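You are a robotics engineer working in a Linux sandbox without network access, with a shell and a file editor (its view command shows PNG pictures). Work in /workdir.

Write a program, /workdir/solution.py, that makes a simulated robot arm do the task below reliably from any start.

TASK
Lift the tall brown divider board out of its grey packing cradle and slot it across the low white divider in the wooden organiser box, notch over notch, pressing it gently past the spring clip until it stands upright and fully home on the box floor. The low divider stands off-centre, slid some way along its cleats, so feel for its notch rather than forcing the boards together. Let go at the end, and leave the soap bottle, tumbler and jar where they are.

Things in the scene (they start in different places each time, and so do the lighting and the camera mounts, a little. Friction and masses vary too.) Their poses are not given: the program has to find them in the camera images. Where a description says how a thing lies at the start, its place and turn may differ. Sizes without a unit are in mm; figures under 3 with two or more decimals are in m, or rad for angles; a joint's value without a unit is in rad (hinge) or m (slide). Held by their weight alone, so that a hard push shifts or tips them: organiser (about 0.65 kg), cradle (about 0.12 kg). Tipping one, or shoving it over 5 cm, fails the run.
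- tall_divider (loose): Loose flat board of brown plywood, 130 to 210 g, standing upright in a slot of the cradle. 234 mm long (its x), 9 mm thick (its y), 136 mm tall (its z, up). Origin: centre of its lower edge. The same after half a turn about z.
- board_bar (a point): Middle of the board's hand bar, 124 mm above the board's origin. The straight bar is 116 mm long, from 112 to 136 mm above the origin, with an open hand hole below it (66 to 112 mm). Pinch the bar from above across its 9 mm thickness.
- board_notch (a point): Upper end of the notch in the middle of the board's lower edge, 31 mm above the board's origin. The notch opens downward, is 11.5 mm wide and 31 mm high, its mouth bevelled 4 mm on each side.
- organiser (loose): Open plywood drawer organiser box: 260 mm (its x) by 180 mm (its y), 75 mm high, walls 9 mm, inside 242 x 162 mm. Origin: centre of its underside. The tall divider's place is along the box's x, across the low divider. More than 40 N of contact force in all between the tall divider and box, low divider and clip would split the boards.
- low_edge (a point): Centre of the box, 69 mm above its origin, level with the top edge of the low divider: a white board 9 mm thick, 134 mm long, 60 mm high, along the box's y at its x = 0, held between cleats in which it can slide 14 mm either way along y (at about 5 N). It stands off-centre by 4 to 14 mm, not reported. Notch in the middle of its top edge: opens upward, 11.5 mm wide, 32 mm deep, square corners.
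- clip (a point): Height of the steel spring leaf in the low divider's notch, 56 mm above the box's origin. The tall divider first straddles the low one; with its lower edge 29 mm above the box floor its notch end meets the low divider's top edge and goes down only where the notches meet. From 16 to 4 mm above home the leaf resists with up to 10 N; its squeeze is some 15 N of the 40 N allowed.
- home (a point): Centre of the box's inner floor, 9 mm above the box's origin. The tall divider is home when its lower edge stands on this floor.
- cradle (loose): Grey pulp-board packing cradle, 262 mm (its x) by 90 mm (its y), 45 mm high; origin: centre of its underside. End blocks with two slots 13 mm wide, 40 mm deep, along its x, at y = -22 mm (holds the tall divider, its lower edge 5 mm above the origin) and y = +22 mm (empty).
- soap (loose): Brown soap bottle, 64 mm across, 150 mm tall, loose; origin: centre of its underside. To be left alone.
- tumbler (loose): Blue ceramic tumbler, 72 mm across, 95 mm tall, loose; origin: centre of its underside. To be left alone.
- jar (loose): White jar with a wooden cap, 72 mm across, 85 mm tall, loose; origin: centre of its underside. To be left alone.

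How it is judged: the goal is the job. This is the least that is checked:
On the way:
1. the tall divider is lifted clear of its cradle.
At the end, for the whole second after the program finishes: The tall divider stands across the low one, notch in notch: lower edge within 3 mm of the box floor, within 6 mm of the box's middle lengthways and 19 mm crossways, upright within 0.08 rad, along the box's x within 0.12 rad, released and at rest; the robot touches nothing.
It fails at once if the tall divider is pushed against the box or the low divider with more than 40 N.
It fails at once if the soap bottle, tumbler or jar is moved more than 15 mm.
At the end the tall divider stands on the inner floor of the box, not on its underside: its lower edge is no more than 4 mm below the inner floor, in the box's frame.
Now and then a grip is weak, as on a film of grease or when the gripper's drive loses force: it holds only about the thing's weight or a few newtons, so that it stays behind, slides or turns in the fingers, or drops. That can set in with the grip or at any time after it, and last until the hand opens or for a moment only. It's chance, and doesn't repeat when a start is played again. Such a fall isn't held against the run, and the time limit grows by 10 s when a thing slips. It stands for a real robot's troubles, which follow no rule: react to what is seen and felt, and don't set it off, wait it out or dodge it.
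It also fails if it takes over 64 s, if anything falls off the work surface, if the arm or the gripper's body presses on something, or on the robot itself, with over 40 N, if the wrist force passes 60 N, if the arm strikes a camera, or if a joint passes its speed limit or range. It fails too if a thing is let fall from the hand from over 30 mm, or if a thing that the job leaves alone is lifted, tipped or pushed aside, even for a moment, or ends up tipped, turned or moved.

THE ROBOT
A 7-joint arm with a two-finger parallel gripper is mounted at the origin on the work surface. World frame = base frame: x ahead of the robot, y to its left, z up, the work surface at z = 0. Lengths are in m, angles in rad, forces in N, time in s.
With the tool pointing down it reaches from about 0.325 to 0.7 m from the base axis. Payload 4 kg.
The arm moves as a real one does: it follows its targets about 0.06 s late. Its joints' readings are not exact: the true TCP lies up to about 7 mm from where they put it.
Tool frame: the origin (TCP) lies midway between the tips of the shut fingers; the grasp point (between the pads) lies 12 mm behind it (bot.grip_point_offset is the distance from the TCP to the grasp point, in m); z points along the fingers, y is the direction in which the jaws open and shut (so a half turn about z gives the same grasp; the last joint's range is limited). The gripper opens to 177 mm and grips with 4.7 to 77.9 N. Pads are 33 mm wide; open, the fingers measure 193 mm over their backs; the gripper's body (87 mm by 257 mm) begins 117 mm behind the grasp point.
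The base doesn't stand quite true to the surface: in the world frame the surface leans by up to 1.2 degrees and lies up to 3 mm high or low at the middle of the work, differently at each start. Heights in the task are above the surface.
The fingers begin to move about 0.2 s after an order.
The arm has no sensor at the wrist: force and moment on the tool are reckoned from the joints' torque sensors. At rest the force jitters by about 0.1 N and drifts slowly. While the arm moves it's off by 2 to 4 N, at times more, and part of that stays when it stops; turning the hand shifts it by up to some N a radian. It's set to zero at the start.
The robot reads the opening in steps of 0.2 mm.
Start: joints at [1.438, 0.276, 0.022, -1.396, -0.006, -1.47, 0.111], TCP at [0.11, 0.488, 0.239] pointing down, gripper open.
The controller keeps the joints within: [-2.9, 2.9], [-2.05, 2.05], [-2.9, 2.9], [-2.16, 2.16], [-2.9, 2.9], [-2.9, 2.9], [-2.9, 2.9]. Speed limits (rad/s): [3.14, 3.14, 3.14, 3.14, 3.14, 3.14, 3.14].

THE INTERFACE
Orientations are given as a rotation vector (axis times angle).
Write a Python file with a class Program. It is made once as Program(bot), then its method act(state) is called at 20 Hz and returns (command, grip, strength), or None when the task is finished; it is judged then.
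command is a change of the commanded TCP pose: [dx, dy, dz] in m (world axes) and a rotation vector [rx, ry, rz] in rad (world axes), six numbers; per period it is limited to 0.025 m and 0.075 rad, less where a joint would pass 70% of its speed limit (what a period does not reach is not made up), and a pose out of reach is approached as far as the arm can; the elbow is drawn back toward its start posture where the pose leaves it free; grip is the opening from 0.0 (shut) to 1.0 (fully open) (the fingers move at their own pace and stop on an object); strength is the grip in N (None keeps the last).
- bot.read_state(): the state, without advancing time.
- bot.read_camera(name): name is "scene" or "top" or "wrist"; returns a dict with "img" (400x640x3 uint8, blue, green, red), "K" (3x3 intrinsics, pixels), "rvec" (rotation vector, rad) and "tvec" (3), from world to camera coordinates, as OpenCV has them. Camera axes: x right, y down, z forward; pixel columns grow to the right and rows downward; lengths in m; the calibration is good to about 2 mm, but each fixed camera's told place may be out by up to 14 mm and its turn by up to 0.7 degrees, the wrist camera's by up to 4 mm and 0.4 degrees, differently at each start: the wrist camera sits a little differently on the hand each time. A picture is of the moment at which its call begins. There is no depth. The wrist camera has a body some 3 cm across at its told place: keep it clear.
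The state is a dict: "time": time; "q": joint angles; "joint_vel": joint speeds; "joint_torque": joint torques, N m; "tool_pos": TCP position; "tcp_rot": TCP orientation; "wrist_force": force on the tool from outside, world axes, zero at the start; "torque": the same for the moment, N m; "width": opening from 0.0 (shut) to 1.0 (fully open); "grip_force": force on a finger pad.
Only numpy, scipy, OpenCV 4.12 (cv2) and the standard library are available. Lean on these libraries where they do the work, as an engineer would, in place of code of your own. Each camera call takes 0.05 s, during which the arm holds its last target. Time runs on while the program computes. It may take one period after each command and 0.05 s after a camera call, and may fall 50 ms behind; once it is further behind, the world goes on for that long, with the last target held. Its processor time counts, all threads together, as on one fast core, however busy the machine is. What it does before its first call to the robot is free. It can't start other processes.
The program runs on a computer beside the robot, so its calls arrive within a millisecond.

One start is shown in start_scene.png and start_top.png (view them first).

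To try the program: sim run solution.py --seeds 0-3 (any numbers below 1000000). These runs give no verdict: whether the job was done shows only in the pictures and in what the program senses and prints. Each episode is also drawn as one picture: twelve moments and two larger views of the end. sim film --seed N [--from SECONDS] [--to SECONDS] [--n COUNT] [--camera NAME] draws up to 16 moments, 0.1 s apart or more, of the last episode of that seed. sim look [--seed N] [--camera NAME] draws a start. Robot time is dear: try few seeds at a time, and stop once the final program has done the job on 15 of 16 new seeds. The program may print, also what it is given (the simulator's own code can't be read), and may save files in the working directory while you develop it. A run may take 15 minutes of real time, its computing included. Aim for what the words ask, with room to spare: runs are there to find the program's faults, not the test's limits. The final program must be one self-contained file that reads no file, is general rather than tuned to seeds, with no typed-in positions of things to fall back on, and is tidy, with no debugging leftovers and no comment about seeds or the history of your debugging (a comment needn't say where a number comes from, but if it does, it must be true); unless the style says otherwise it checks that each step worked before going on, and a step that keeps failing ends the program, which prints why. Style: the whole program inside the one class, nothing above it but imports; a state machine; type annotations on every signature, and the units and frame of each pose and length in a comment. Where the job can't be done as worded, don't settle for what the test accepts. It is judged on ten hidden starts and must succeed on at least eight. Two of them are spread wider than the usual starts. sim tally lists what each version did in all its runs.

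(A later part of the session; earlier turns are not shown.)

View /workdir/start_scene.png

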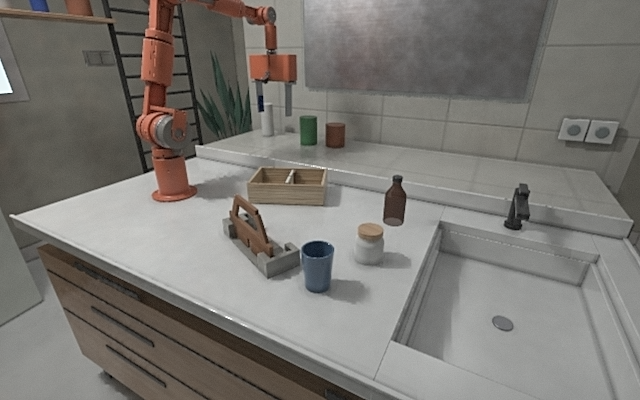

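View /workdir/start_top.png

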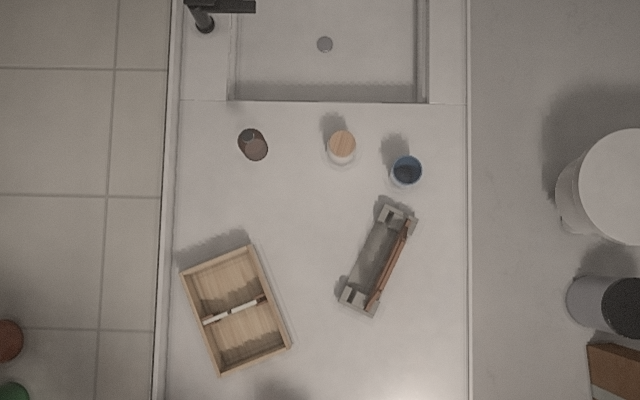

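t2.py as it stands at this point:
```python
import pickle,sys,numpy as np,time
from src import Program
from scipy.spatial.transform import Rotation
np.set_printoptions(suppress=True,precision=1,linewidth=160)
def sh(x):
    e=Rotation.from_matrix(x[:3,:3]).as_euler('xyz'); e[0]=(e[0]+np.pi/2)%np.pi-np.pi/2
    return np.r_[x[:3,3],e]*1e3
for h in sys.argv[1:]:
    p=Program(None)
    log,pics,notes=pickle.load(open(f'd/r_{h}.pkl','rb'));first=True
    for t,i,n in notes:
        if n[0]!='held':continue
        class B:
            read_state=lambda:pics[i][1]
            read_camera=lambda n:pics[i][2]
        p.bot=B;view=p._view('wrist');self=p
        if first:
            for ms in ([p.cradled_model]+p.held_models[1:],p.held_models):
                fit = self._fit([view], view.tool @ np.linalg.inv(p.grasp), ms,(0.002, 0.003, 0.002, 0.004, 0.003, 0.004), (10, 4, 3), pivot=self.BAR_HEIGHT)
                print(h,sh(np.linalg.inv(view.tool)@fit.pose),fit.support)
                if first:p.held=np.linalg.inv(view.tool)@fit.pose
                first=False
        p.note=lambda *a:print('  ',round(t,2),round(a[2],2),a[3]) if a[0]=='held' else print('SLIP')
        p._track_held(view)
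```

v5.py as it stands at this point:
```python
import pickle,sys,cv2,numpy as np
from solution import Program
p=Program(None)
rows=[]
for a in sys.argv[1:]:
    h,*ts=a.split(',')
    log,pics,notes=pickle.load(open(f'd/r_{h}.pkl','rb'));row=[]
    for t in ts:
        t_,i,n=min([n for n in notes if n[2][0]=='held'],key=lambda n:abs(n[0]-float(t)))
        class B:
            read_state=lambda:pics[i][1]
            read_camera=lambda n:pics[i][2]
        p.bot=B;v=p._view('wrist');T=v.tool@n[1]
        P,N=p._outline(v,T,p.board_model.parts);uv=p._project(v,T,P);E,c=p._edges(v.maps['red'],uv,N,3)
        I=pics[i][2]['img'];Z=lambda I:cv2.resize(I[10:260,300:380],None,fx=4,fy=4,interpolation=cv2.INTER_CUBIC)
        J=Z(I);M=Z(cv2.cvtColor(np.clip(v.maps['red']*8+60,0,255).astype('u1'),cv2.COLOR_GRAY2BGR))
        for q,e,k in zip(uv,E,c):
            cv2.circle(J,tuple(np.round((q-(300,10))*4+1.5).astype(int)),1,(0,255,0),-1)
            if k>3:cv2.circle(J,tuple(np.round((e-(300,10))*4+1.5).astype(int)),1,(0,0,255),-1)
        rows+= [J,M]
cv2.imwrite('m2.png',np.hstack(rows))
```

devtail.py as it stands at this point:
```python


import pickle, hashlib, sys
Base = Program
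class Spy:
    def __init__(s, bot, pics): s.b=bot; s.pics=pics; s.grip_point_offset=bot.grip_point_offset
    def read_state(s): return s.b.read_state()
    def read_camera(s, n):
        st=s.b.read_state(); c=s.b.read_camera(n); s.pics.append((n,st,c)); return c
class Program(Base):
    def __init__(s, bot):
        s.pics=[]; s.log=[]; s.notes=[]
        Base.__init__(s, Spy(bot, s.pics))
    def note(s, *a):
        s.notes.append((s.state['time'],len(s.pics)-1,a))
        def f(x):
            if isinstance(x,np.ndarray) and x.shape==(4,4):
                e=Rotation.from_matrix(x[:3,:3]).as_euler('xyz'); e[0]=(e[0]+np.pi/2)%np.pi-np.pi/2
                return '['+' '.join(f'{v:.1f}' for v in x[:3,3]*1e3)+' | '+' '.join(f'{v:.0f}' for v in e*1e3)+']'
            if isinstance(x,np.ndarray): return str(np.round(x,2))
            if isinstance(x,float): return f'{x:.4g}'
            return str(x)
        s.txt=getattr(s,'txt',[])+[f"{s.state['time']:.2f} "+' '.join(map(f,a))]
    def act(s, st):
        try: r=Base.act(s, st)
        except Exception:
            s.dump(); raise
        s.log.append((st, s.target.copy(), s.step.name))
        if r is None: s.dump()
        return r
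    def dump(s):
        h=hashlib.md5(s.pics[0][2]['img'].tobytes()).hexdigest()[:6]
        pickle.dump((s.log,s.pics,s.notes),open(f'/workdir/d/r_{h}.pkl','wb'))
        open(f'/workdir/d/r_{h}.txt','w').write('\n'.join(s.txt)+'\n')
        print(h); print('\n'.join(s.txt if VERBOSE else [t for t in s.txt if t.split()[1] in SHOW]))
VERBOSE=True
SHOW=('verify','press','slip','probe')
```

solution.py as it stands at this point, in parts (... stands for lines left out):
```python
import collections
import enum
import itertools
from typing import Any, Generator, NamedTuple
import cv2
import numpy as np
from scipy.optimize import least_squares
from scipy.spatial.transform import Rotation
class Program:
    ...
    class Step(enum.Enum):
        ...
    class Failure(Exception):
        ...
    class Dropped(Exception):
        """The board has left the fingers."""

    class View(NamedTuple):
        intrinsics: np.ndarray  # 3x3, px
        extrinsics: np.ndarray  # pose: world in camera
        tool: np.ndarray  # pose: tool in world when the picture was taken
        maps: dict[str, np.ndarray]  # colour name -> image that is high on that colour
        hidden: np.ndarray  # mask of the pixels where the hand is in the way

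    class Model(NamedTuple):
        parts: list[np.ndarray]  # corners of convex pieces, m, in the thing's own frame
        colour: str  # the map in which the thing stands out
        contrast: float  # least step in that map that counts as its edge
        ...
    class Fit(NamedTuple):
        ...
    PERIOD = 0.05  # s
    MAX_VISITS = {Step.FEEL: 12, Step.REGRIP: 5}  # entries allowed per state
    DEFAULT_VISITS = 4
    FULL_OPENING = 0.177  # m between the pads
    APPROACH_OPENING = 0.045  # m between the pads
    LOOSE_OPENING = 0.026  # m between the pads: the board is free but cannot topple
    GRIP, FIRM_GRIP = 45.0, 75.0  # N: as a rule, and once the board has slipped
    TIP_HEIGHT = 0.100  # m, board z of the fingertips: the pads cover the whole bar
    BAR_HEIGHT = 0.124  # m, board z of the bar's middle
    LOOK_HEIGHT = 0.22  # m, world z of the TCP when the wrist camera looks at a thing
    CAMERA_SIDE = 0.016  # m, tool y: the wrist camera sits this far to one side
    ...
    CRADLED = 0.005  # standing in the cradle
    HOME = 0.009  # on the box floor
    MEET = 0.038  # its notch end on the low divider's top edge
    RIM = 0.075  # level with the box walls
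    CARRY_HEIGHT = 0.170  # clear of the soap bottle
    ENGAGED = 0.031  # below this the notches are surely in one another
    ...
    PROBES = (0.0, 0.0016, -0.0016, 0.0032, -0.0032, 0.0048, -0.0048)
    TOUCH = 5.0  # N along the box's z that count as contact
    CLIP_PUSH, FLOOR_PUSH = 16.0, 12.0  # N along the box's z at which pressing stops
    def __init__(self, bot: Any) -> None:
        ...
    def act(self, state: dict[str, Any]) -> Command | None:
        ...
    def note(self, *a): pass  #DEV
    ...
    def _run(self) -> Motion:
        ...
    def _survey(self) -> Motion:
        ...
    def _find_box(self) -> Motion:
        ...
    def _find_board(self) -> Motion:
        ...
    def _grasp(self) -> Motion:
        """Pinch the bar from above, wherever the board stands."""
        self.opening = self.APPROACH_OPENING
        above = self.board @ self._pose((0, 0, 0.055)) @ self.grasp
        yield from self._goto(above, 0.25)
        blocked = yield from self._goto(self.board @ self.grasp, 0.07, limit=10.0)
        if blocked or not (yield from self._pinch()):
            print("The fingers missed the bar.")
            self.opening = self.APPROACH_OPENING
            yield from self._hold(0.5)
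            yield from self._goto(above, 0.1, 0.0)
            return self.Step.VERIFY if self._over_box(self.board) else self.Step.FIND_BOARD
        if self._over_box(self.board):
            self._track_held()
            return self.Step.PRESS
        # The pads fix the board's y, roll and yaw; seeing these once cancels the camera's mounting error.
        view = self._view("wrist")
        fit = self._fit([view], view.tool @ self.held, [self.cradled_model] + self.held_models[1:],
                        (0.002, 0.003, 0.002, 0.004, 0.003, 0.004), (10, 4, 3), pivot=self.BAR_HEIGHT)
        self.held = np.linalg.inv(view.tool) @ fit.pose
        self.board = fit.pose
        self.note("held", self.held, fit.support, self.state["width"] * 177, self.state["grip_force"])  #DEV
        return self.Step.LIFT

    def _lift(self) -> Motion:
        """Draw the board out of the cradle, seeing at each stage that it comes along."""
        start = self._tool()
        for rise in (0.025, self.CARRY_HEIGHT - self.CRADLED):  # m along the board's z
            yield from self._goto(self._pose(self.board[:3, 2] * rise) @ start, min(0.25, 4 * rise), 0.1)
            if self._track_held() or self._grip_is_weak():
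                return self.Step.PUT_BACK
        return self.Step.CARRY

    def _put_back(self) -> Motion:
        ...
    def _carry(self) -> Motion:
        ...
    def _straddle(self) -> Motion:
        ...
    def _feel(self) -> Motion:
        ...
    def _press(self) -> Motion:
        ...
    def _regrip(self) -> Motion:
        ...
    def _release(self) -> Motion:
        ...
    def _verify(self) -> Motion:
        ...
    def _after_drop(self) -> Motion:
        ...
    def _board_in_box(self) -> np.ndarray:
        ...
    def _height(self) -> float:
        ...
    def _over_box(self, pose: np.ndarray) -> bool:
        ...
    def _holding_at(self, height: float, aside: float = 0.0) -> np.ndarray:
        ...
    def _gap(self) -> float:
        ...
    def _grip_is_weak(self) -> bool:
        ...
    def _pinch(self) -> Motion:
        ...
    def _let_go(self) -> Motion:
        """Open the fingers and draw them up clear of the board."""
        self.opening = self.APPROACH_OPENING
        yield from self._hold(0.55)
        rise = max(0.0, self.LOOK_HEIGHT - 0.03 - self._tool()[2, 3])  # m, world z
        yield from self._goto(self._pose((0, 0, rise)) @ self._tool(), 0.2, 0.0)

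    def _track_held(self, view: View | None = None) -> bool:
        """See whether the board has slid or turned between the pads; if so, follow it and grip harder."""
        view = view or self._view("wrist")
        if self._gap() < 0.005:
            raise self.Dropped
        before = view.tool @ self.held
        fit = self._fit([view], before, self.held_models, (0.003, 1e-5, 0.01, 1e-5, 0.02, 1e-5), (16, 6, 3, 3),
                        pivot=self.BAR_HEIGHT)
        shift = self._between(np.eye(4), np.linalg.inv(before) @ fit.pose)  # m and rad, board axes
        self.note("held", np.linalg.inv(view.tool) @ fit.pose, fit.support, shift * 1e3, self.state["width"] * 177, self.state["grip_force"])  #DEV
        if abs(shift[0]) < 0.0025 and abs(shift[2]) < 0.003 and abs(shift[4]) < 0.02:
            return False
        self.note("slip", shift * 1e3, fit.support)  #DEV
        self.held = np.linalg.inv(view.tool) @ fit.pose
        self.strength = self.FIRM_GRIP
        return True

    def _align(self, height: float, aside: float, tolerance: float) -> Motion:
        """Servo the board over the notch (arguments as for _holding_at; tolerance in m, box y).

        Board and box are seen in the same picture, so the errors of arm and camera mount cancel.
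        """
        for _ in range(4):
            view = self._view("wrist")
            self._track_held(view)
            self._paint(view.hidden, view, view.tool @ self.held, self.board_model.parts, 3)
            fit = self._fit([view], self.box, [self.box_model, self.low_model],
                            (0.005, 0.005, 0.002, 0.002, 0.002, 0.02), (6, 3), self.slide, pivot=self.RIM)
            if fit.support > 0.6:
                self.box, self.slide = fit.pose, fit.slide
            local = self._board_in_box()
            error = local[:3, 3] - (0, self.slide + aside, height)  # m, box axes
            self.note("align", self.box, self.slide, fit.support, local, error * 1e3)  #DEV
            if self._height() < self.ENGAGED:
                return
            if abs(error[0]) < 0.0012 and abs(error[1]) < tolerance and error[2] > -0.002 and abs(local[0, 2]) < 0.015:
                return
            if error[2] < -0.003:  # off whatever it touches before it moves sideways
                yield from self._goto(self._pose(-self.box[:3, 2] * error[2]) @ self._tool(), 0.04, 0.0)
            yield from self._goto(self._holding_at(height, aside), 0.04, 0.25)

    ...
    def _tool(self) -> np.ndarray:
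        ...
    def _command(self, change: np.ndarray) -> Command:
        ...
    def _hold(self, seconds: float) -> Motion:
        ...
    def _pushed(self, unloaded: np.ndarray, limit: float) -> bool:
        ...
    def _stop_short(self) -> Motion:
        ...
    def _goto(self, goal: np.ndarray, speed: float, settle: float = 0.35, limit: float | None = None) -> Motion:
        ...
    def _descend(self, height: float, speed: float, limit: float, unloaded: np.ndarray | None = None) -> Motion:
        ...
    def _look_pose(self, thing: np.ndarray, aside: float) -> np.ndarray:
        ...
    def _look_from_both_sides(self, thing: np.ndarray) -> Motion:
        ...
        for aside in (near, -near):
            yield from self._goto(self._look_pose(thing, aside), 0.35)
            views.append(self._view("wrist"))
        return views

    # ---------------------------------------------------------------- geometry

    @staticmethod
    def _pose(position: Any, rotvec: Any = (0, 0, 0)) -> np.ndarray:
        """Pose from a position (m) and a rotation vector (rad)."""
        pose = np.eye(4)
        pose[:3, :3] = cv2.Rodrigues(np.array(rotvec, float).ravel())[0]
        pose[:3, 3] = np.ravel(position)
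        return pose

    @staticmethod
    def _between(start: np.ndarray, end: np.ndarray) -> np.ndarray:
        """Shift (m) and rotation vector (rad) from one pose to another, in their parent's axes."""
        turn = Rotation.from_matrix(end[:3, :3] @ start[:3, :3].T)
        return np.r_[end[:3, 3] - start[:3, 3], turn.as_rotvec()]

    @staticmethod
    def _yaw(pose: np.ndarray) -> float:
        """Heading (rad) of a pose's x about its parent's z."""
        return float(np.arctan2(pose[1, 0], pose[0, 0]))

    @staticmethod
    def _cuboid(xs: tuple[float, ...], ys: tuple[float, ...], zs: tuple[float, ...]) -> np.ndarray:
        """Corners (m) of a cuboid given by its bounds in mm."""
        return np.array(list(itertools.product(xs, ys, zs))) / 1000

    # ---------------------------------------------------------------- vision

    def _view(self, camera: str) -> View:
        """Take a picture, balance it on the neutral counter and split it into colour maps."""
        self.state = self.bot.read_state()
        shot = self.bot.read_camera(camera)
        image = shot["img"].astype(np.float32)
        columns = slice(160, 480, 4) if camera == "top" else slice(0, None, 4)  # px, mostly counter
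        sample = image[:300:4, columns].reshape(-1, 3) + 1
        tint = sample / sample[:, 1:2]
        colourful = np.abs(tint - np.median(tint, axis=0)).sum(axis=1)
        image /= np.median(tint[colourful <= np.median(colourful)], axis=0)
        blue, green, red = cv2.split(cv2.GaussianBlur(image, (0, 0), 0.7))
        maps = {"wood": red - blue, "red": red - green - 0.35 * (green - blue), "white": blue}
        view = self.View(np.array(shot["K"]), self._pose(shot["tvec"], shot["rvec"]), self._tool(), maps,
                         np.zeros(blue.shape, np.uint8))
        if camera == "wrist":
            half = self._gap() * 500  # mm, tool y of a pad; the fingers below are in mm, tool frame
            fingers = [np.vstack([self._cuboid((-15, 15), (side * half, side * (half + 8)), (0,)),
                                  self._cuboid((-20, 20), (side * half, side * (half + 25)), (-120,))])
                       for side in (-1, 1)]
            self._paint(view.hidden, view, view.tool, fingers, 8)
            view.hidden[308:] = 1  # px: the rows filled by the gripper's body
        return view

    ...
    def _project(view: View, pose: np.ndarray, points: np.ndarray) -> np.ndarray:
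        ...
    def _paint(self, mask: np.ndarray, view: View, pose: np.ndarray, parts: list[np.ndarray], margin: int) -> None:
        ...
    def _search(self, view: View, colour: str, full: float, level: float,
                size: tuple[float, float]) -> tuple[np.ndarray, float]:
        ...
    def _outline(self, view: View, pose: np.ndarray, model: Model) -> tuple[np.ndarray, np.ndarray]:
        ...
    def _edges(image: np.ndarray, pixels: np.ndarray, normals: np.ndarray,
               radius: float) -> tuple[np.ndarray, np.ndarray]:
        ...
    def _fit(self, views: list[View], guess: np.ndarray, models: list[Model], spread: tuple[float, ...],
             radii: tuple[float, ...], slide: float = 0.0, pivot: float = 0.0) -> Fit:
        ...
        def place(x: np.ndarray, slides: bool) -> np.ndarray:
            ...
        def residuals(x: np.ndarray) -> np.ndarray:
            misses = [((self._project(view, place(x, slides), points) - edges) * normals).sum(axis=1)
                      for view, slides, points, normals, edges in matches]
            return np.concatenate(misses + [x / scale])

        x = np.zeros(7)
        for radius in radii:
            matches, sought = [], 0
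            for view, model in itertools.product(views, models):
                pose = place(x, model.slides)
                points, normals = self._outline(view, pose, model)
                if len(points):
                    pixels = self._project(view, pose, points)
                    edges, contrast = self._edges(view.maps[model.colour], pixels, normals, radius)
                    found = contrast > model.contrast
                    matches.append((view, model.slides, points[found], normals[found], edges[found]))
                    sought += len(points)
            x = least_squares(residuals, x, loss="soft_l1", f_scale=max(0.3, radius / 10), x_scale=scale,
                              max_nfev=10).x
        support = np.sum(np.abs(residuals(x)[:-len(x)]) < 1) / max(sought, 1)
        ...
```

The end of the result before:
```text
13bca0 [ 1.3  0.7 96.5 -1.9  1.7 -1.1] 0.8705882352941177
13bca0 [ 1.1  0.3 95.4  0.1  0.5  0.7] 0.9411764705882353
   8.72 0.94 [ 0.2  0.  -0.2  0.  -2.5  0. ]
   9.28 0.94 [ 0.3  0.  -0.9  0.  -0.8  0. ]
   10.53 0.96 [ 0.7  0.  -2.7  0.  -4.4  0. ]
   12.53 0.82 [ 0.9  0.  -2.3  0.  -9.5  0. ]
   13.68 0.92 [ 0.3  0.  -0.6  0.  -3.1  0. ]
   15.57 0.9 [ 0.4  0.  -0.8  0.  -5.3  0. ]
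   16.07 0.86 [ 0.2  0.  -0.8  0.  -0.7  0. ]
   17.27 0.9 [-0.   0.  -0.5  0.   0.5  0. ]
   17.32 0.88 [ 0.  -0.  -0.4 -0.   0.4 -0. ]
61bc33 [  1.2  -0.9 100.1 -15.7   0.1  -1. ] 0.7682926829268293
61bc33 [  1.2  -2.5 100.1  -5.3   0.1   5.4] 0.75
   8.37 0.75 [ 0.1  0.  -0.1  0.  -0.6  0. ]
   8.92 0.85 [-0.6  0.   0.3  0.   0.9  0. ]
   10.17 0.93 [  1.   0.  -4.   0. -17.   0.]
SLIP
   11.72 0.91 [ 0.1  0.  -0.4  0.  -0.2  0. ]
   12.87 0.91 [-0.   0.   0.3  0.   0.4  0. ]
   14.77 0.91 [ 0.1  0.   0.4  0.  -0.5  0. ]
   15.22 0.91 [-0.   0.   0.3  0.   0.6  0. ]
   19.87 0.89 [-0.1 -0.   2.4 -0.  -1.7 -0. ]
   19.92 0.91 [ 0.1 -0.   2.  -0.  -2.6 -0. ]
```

```bash
cd /workdir; python3 - <<'E'
s=open('src.py').read()
s=s.replace('''        maps: dict[str, np.ndarray]''','''        image: np.ndarray  # blue, green, red, white-balanced
        maps: dict[str, np.ndarray]''')
s=s.replace('self._tool(), maps,\n                         np.zeros','self._tool(), image,\n                         maps, np.zeros')
a=s.index('    @staticmethod\n    def _edges');b=s.index('    def _fit(')
s=s[:a]+'''    @staticmethod
    def _edges(image: np.ndarray, pixels: np.ndarray, normals: np.ndarray,
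               radius: float) -> tuple[np.ndarray, np.ndarray]:
        """Place (px) and size of the strongest edge within `radius` (px) along each normal.

        In a colour map that is the steepest outward fall; in a colour picture, any change.
        """
        steps = np.arange(-radius - 1, radius + 1.01, 0.25)
        rays = pixels[:, None] + steps[:, None] * normals[:, None]
        along = (normals[:, ::-1] * (1, -1))[:, None]
        profile = np.mean([cv2.remap(image, (rays + k * along).astype(np.float32), None, cv2.INTER_LINEAR,
                                     borderMode=cv2.BORDER_REPLICATE) for k in (-1, 0, 1)], axis=0)
        fall = profile[:, :-8] - profile[:, 8:]
        if image.ndim == 3:
            fall = np.linalg.norm(fall, axis=2)
        at, peak = fall.argmax(axis=1), fall.max(axis=1)
        near_peak = np.abs(np.arange(fall.shape[1]) - at[:, None]) <= 6
        weight = np.clip(fall - 0.6 * peak[:, None], 0, None) * near_peak
        offset = weight @ steps[4:-4] / (weight.sum(axis=1) + 1e-9)
        return pixels + offset[:, None] * normals, peak * ((at > 0) & (at < fall.shape[1] - 1))

'''+s[b:]
s=s.replace('''                    found = contrast > model.contrast
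''','''                    found = contrast > model.contrast
                    if radius <= 3:  # colour tells which edge it is, but brightness is the sharper
                        sharp, change = self._edges(view.image, edges, normals, 2)
                        better = (change > 20) & (np.linalg.norm(sharp - edges, axis=1) < 1.2)
                        edges[better] = sharp[better]
''')
open('src.py','w').write(s)
E
python3 t2.py 13bca0 61bc33
```

```text
13bca0 [ 1.1  1.  94.7 -3.2  1.4 -4.2] 0.8470588235294118
13bca0 [ 1.   0.2 93.6  1.5  0.3 -2. ] 0.9411764705882353
   8.72 0.92 [ 0.2  0.  -0.2  0.  -1.   0. ]
   9.28 0.9 [ 0.6  0.  -0.1  0.  -2.3  0. ]
   10.53 0.94 [ 0.3  0.  -1.8  0.   3.2  0. ]
   12.53 0.84 [ 0.3  0.  -1.1  0.   1.1  0. ]
   13.68 0.92 [-0.1  0.  -0.   0.   5.1  0. ]
   15.57 0.9 [ 0.3  0.  -0.   0.  -3.3  0. ]
   16.07 0.88 [-0.3  0.   0.7  0.   8.1  0. ]
   17.27 0.9 [-0.3 -0.   0.6 -0.   8.2 -0. ]
   17.32 0.86 [-0.3  0.   0.5  0.   6.1  0. ]
61bc33 [  0.8  -0.8 100.1 -16.1   0.1  -1.2] 0.7439024390243902
61bc33 [  1.   -2.8 100.1  -4.1   0.1   7.8] 0.7083333333333334
   8.37 0.75 [-0.   0.   0.2  0.  -0.4  0. ]
   8.92 0.81 [0.  0.  0.1 0.  0.2 0. ]
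   10.17 0.92 [ 0.9  0.  -2.3  0.  -9.   0. ]
   11.72 0.92 [ 0.8  0.  -1.8  0.  -6.4  0. ]
   12.87 0.92 [ 0.5  0.  -1.1  0.  -3.6  0. ]
   14.77 0.92 [ 0.7  0.  -1.3  0.  -3.5  0. ]
   15.22 0.92 [ 0.5  0.  -0.6  0.  -2.4  0. ]
   19.87 0.9 [ 1.   0.  -0.8  0.  -9.6  0. ]
   19.92 0.9 [ 0.9  0.  -0.7  0.  -7.7  0. ]
```

```bash
cd /workdir; cat > v5.py <<'E'
import pickle,sys,cv2,numpy as np
from src import Program
p=Program(None)
rows=[]
for a in sys.argv[1:]:
    h,*ts=a.split(',')
    log,pics,notes=pickle.load(open(f'd/r_{h}.pkl','rb'));row=[]
    for t in ts:
        t_,i,n=min([n for n in notes if n[2][0]=='held'],key=lambda n:abs(n[0]-float(t)))
        class B:
            read_state=lambda:pics[i][1]
            read_camera=lambda n:pics[i][2]
        p.bot=B;v=p._view('wrist');T=v.tool@n[1]
        P,N=p._outline(v,T,p.board_model);uv=p._project(v,T,P);E,c=p._edges(v.maps['red'],uv,N,3)
        I=pics[i][2]['img'];Z=lambda I:cv2.resize(I[10:240,310:380],None,fx=5,fy=5,interpolation=cv2.INTER_CUBIC)
        J=Z(cv2.convertScaleAbs(I,alpha=1.5))
        for q,e,k in zip(uv,E,c):
            cv2.circle(J,tuple(np.round((q-(310,10))*5+2).astype(int)),1,(0,255,0),-1)
            if k>3:cv2.circle(J,tuple(np.round((e-(310,10))*5+2).astype(int)),1,(0,0,255),-1)
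        rows+= [J]
cv2.imwrite('m2.png',np.hstack(rows))
E
python3 v5.py 13bca0,8.7,10.5 61bc33,8.3,8.9,10.2
```

View /workdir/m2.png

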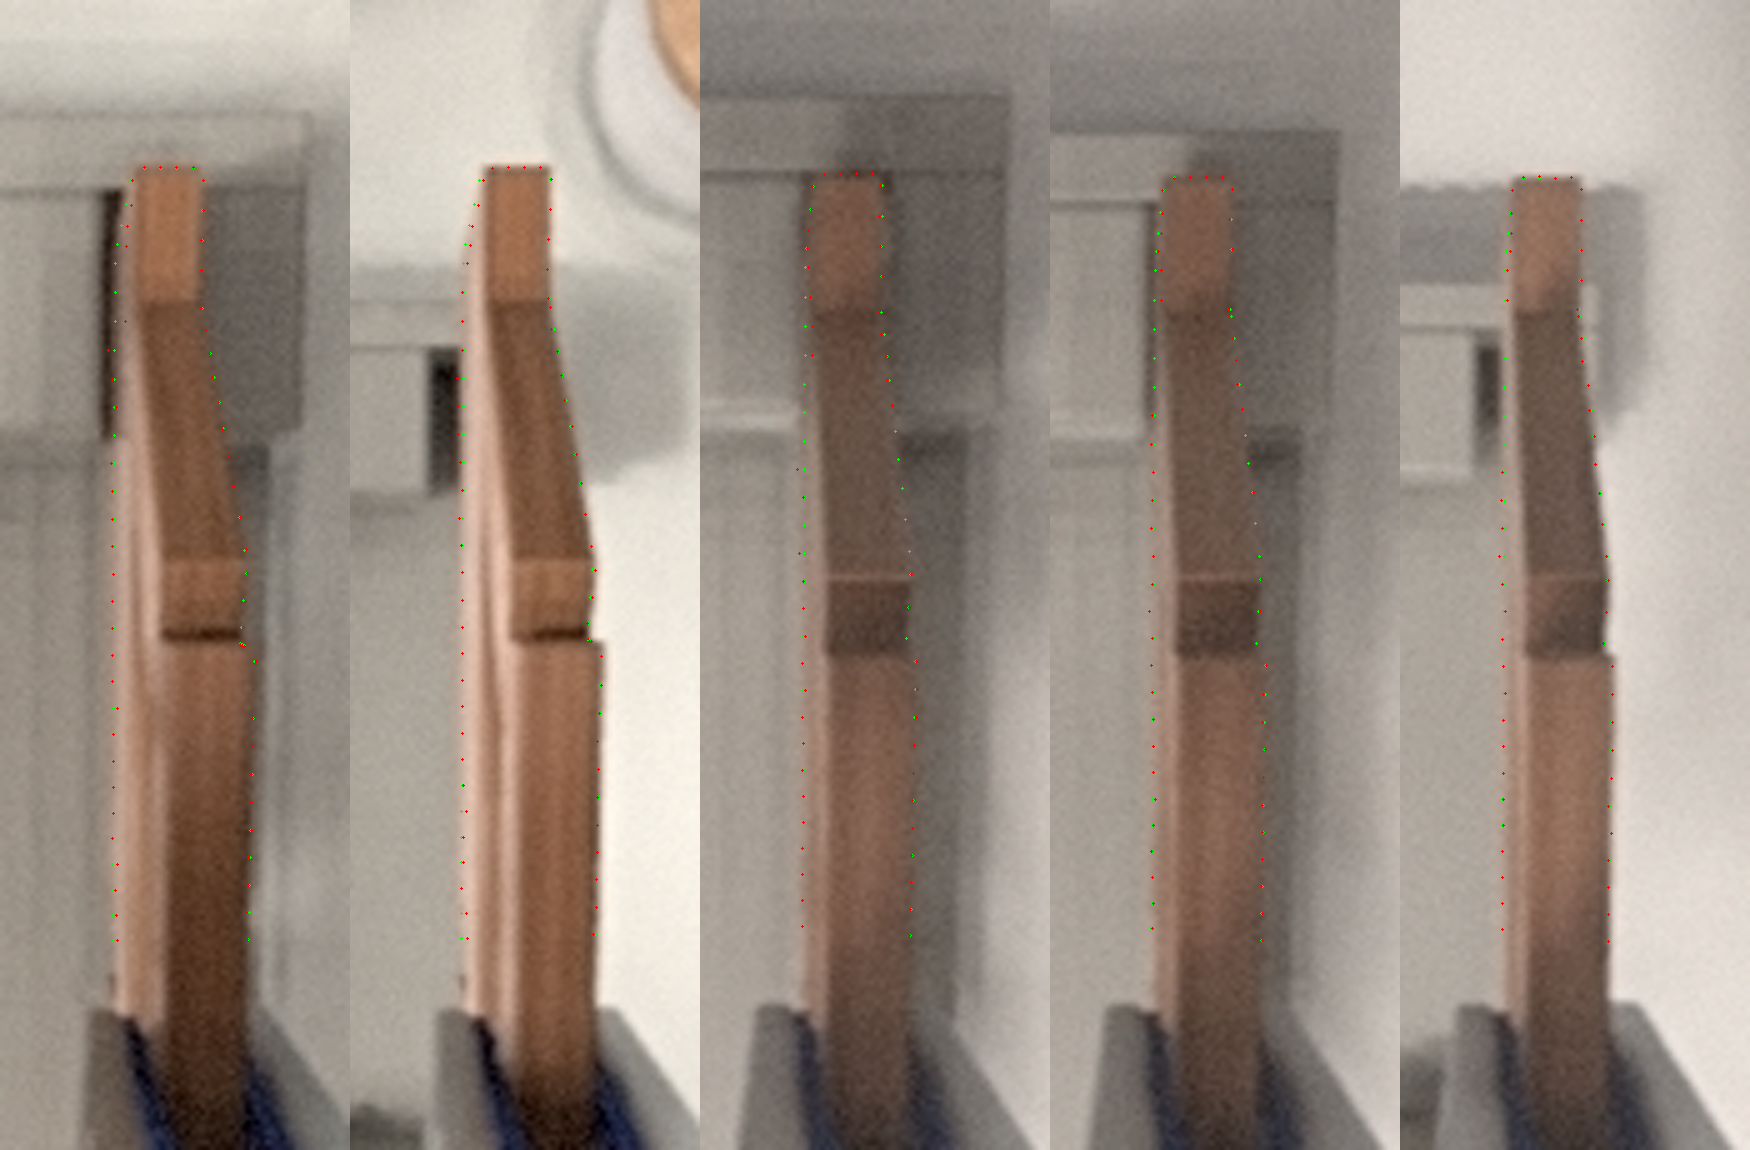

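```bash
cd /workdir; python3 - <<'E'
s=open('src.py').read()
a=s.index("        # The pads fix the board's y");b=s.index("        return self.Step.LIFT")
s=s[:a]+'''        self._calibrate_held(self._view("wrist"), self.cradled_model)
        self.board = self._tool() @ self.held
'''+s[b:]
s=s.replace('''            if self._track_held() or self._grip_is_weak():
                return self.Step.PUT_BACK
''','''            view = self._view("wrist")
            if self._track_held(view) or self._grip_is_weak():
                return self.Step.PUT_BACK
        self._calibrate_held(view, self.board_model)
''')
s=s.replace('''    def _track_held(self''','''    def _calibrate_held(self, view: View, model: Model) -> None:
        """Measure the board's y, roll and yaw in the hand against a plain background.

        The pads fix these three, so what is measured is the camera's mounting error.
        """
        fit = self._fit([view], view.tool @ self.held, [model, self.held_models[1]],
                        (0.002, 0.003, 0.001, 0.006, 0.003, 0.005), (10, 4, 3), pivot=self.BAR_HEIGHT)
        self.held = np.linalg.inv(view.tool) @ fit.pose
        self.note("held", self.held, fit.support, "calib", self.state["width"] * 177, self.state["grip_force"])  #DEV

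    def _track_held(self''')
s=s.replace("abs(shift[2]) < 0.003 and abs(shift[4]) < 0.02:","abs(shift[2]) < 0.004 and abs(shift[4]) < 0.025:")
s=s.replace('"red", 3','"red", 2.5')
open('src.py','w').write(s)
E
cat > mk.sh <<'E'
grep -v '#DEV' src.py | python3 -c "import sys,re;print(re.sub(r'\n\n\n    ','\n\n    ',sys.stdin.read()),end='')" > solution.py
cat src.py devtail.py > dev.py
E
sed -i "s/^VERBOSE=True/VERBOSE=False/; s/^SHOW=.*/SHOW=('verify','press','slip','probe','dropped','putback','survey','board')/" devtail.py; sh mk.sh; time sim run dev.py --seeds 0-7
```

```text
seed 0: ran (24.67 s, 0.27 s of it while the program computed)
  peaks (forces smoothed over 0.04 s; joint_speed as a share of its limit): {'wrist_N': 10.57, 'joint_speed': 0.47}
  printed:
    The tall divider is home.
    290597
    0.05 survey [480.0 170.0 0.0 | 0 0 -419] 0.8295 [590.0 -155.0 0.0 | 0 0 209] 0.7158
    6.02 board [590.0 -155.0 2.6 | 17 -6 209] [583.0 -154.8 3.5 | 18 -5 218] 0 0.765
    17.17 probe 0 False False [-0.5 3.8 28.4 | -3 3 1]
    19.82 press True [-0.6 3.6 7.8 | -3 3 1] [-3.68 -1.39 12.45]
    23.27 verify [-0.9 2.7 10.6 | -9 7 -1] 0 0.8995
seed 1: ran (24.72 s, 0.22 s of it while the program computed)
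  peaks (forces smoothed over 0.04 s; joint_speed as a share of its limit): {'wrist_N': 11.65, 'joint_speed': 0.58}
  printed:
    The tall divider is home.
    6bec23
    0.05 survey [490.0 -45.0 0.0 | 0 0 419] 0.8289 [390.0 205.0 0.0 | 0 0 -105] 0.8151
    5.67 board [390.1 205.0 7.2 | 2 12 -105] [394.0 196.3 6.5 | 6 17 -72] 0 0.7352
    17.37 probe 0 False False [0.0 11.2 28.7 | -1 -1 -0]
    20.02 press True [0.1 11.3 8.8 | -2 -1 0] [ 0.43 -3.84 12.34]
    23.37 verify [-1.0 10.2 10.0 | -9 5 -3] 0 0.7452
seed 2: ran (23.94 s, 0.24 s of it while the program computed)
  peaks (forces smoothed over 0.04 s; joint_speed as a share of its limit): {'wrist_N': 11.51, 'joint_speed': 0.26}
  printed:
    The tall divider is home.
    e55ee4
    0.05 survey [455.0 160.0 0.0 | 0 0 -367] 0.8176 [545.0 -85.0 0.0 | 0 0 -419] 0.8702
    5.64 board [545.0 -85.0 0.3 | 21 -2 -419] [536.3 -83.0 -0.7 | 14 -2 -395] 0 0.7373
    16.59 probe 0 False False [0.7 10.4 28.6 | 2 -3 -1]
    19.14 press True [1.2 10.6 8.8 | 2 -4 -1] [-4.05 -0.47 13.18]
    22.59 verify [0.2 8.9 9.4 | -11 6 -0] 0 0.913
seed 3: ran (32.92 s, 0.28 s of it while the program computed)
  peaks (forces smoothed over 0.04 s; joint_speed as a share of its limit): {'wrist_N': 12.1, 'joint_speed': 0.45}
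  printed:
    The grip is poor: standing the board in the cradle again.
    The tall divider is home.
    daefb0
    0.05 survey [535.0 -195.0 0.0 | 0 0 52] 0.8299 [545.0 50.0 0.0 | 0 0 -314] 0.9064
    6.07 board [545.0 50.0 1.8 | 18 -22 -315] [547.1 65.9 0.8 | 20 -21 -298] 0 0.6743
    9.82 slip [-1.37  0.    4.58  0.    0.35  0.  ] 0.4565
    10.87 slip [ 1.03  0.   -5.1   0.   -6.96  0.  ] 0.7826
    10.87 putback [1.3 -0.6 -1.2 | -1 -8 0]
    13.92 board [547.1 63.6 2.0 | 18 -22 -297] [548.4 65.7 1.4 | 22 -20 -297] 0 0.7143
    25.52 probe 0 False False [-0.2 8.6 28.9 | -1 -1 -2]
    28.22 press True [0.1 9.6 9.2 | -1 -1 -0] [-1.39 -3.39 12.48]
    31.52 verify [0.3 8.1 9.6 | -8 -1 -5] 0 0.43
seed 4: ran (23.86 s, 0.21 s of it while the program computed)
  peaks (forces smoothed over 0.04 s; joint_speed as a share of its limit): {'wrist_N': 10.79, 'joint_speed': 0.22}
  printed:
    The tall divider is home.
    d2963c
    0.05 survey [570.0 155.0 0.0 | 0 0 -367] 0.8678 [520.0 -75.0 0.0 | 0 0 -314] 0.9032
    5.46 board [520.0 -75.0 2.5 | -1 9 -314] [532.8 -75.9 3.1 | -8 9 -281] 0 0.7626
    16.31 probe 0 False False [-0.4 10.8 28.6 | -1 0 -1]
    19.06 press True [0.6 10.6 8.1 | -0 -2 -2] [-3.06 -2.89 12.95]
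    22.51 verify [-0.4 10.1 10.2 | -11 5 -8] 0 0.6394
seed 5: ran (33.74 s, 0.29 s of it while the program computed)
  peaks (forces smoothed over 0.04 s; joint_speed as a share of its limit): {'wrist_N': 26.88, 'joint_speed': 0.46}
  printed:
    The board is not home: 2.1 mm above the floor.
    The tall divider is home.
    197736
    0.05 survey [375.0 -200.0 0.0 | 0 0 -209] 0.8754 [400.0 150.0 0.0 | 0 0 -419] 0.8751
    6.24 board [400.0 149.9 3.7 | 17 5 -419] [397.5 156.6 3.5 | 20 5 -404] 0 0.7591
    16.04 slip [ 5.85  0.    0.43  0.   -4.29  0.  ] 0.5
    16.74 slip [ 2.74  0.   -1.24  0.   -4.8   0.  ] 0.5
    18.54 probe 0 False False [0.1 12.0 28.9 | 0 -0 3]
    21.14 press True [-0.6 11.9 8.3 | 0 1 3] [-0.58 -0.6  13.49]
    21.64 slip [-4.43 -0.   -0.24 -0.   -1.28 -0.  ] 0.52
    24.64 verify [-2.0 11.8 11.1 | -17 11 -2] 0 0.4069
    29.24 press True [-1.0 10.9 11.0 | -2 2 6] [-5.46  3.1  18.17]
    32.34 verify [-1.0 11.5 9.7 | -14 -0 -8] 0 0.4069
seed 6: ran (47.28 s, 0.23 s of it while the program computed)
  peaks (forces smoothed over 0.04 s; joint_speed as a share of its limit): {'wrist_N': 23.55, 'joint_speed': 0.24}
  printed:
    The board is not home: 2.3 mm above the floor.
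    The board is not home: 2.4 mm above the floor.
    The board is not home: 2.1 mm above the floor.
    The board is not home: 3.2 mm above the floor.
    Gave up in GRASP: this step keeps failing.
    c9cb53
    0.05 survey [480.0 155.0 0.0 | 0 0 -105] 0.8803 [485.0 -200.0 0.0 | 0 0 -157] 0.8939
    5.53 board [485.1 -200.1 7.3 | 9 12 -157] [494.1 -193.6 7.9 | 1 14 -143] 0 0.7376
    16.88 probe 0 False False [0.2 13.0 28.5 | -0 -3 1]
    19.82 press True [-0.0 12.6 6.6 | -1 -3 1] [-3.07 -2.53 14.01]
    23.23 verify [-2.9 12.1 11.3 | -12 13 -0] 0 0.6942
    27.23 press True [-2.9 11.3 11.2 | -5 12 4] [-2.68  0.73 17.5 ]
    27.62 slip [  3.27   0.    -3.53   0.   -24.2    0.  ] 0.7647
    30.57 verify [-2.1 12.2 11.4 | -6 11 4] 0 0.6986
    33.88 slip [  8.81   0.    -5.29   0.   -69.98   0.  ] 0.76
    35.73 press True [-0.0 11.3 5.4 | -2 -1 7] [-3.8  -0.11 12.41]
    38.73 verify [-1.4 12.1 11.1 | -9 10 -1] 0 0.6571
    42.67 press True [-1.4 11.3 11.0 | -3 10 2] [-1.86  1.15 13.53]
    45.92 verify [-1.9 12.1 12.2 | -5 14 2] 0 0.6746
seed 7: ran (41.23 s, 0.28 s of it while the program computed)
  peaks (forces smoothed over 0.04 s; joint_speed as a share of its limit): {'wrist_N': 14.11, 'joint_speed': 0.34}
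  printed:
    The grip is poor: standing the board in the cradle again.
    The grip is poor: standing the board in the cradle again.
    The board missed the slot: taking it to the box as it is.
    The board was not seen standing in the box.
    The board was not seen standing in the box.
    The board was not seen standing in the box.
    The board was not seen standing in the box.
    Gave up in VERIFY: this step keeps failing.
    52cba4
    0.05 survey [515.0 -220.0 0.0 | 0 0 -262] 0.8301 [450.0 35.0 0.0 | 0 0 314] 0.8036
    6.17 board [449.9 34.9 4.0 | 12 -18 314] [449.6 41.8 2.7 | 8 -16 301] 0 0.6335
    10.93 slip [  2.61   0.    -7.99   0.   -25.94   0.  ] 0.6875
    13.53 putback [-0.3 -0.3 -0.3 | 0 1 -2]
    16.68 board [453.1 34.6 4.1 | 11 -18 349] [448.1 41.4 2.0 | 9 -14 298] 0 0.6425
    21.43 slip [ 1.46  0.   -6.63  0.   -1.5  -0.  ] 0.7083
    22.27 slip [-1.76 -0.    5.19  0.    1.97 -0.  ] 0.75
    22.98 putback [-1.3 -0.2 38.4 | -1 2 -0]
    25.32 slip [ 2.47  0.   -7.61 -0.   -7.64 -0.  ] 0.54
    28.57 slip [  8.7    0.    -1.97   0.   -63.5    0.  ] 0.6122
    30.98 slip [ 1.29  0.   -4.38  0.   -6.97  0.  ] 0.6275
    30.98 probe 0 False True [2.0 8.2 24.2 | -0 -9 0]
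    31.73 press True [2.5 7.3 18.5 | -1 -10 8] [-2.03 -0.06 18.2 ]
    35.02 verify [6.6 5.6 47.3 | -37 -7 39] 0 0.25
    36.62 verify [0.3 -2.8 42.1 | -96 221 -19] 0 0.155
    38.23 verify [7.4 -9.4 27.0 | -114 57 27] 0 0.2113
    39.83 verify [15.7 4.8 44.0 | -43 -4 41] 0 0.2148
seed 0 drawn, picture: /workdir/pics/film_21_0.png
seed 1 drawn, picture: /workdir/pics/film_21_1.png
seed 2 drawn, picture: /workdir/pics/film_21_2.png
seed 3 drawn, picture: /workdir/pics/film_21_3.png
seed 4 drawn, picture: /workdir/pics/film_21_4.png
seed 5 drawn, picture: /workdir/pics/film_21_5.png
seed 6 drawn, picture: /workdir/pics/film_21_6.png
seed 7 drawn, picture: /workdir/pics/film_21_7.png
8 run

real	1m11.651s
user	0m0.026s
sys	0m0.004s
```

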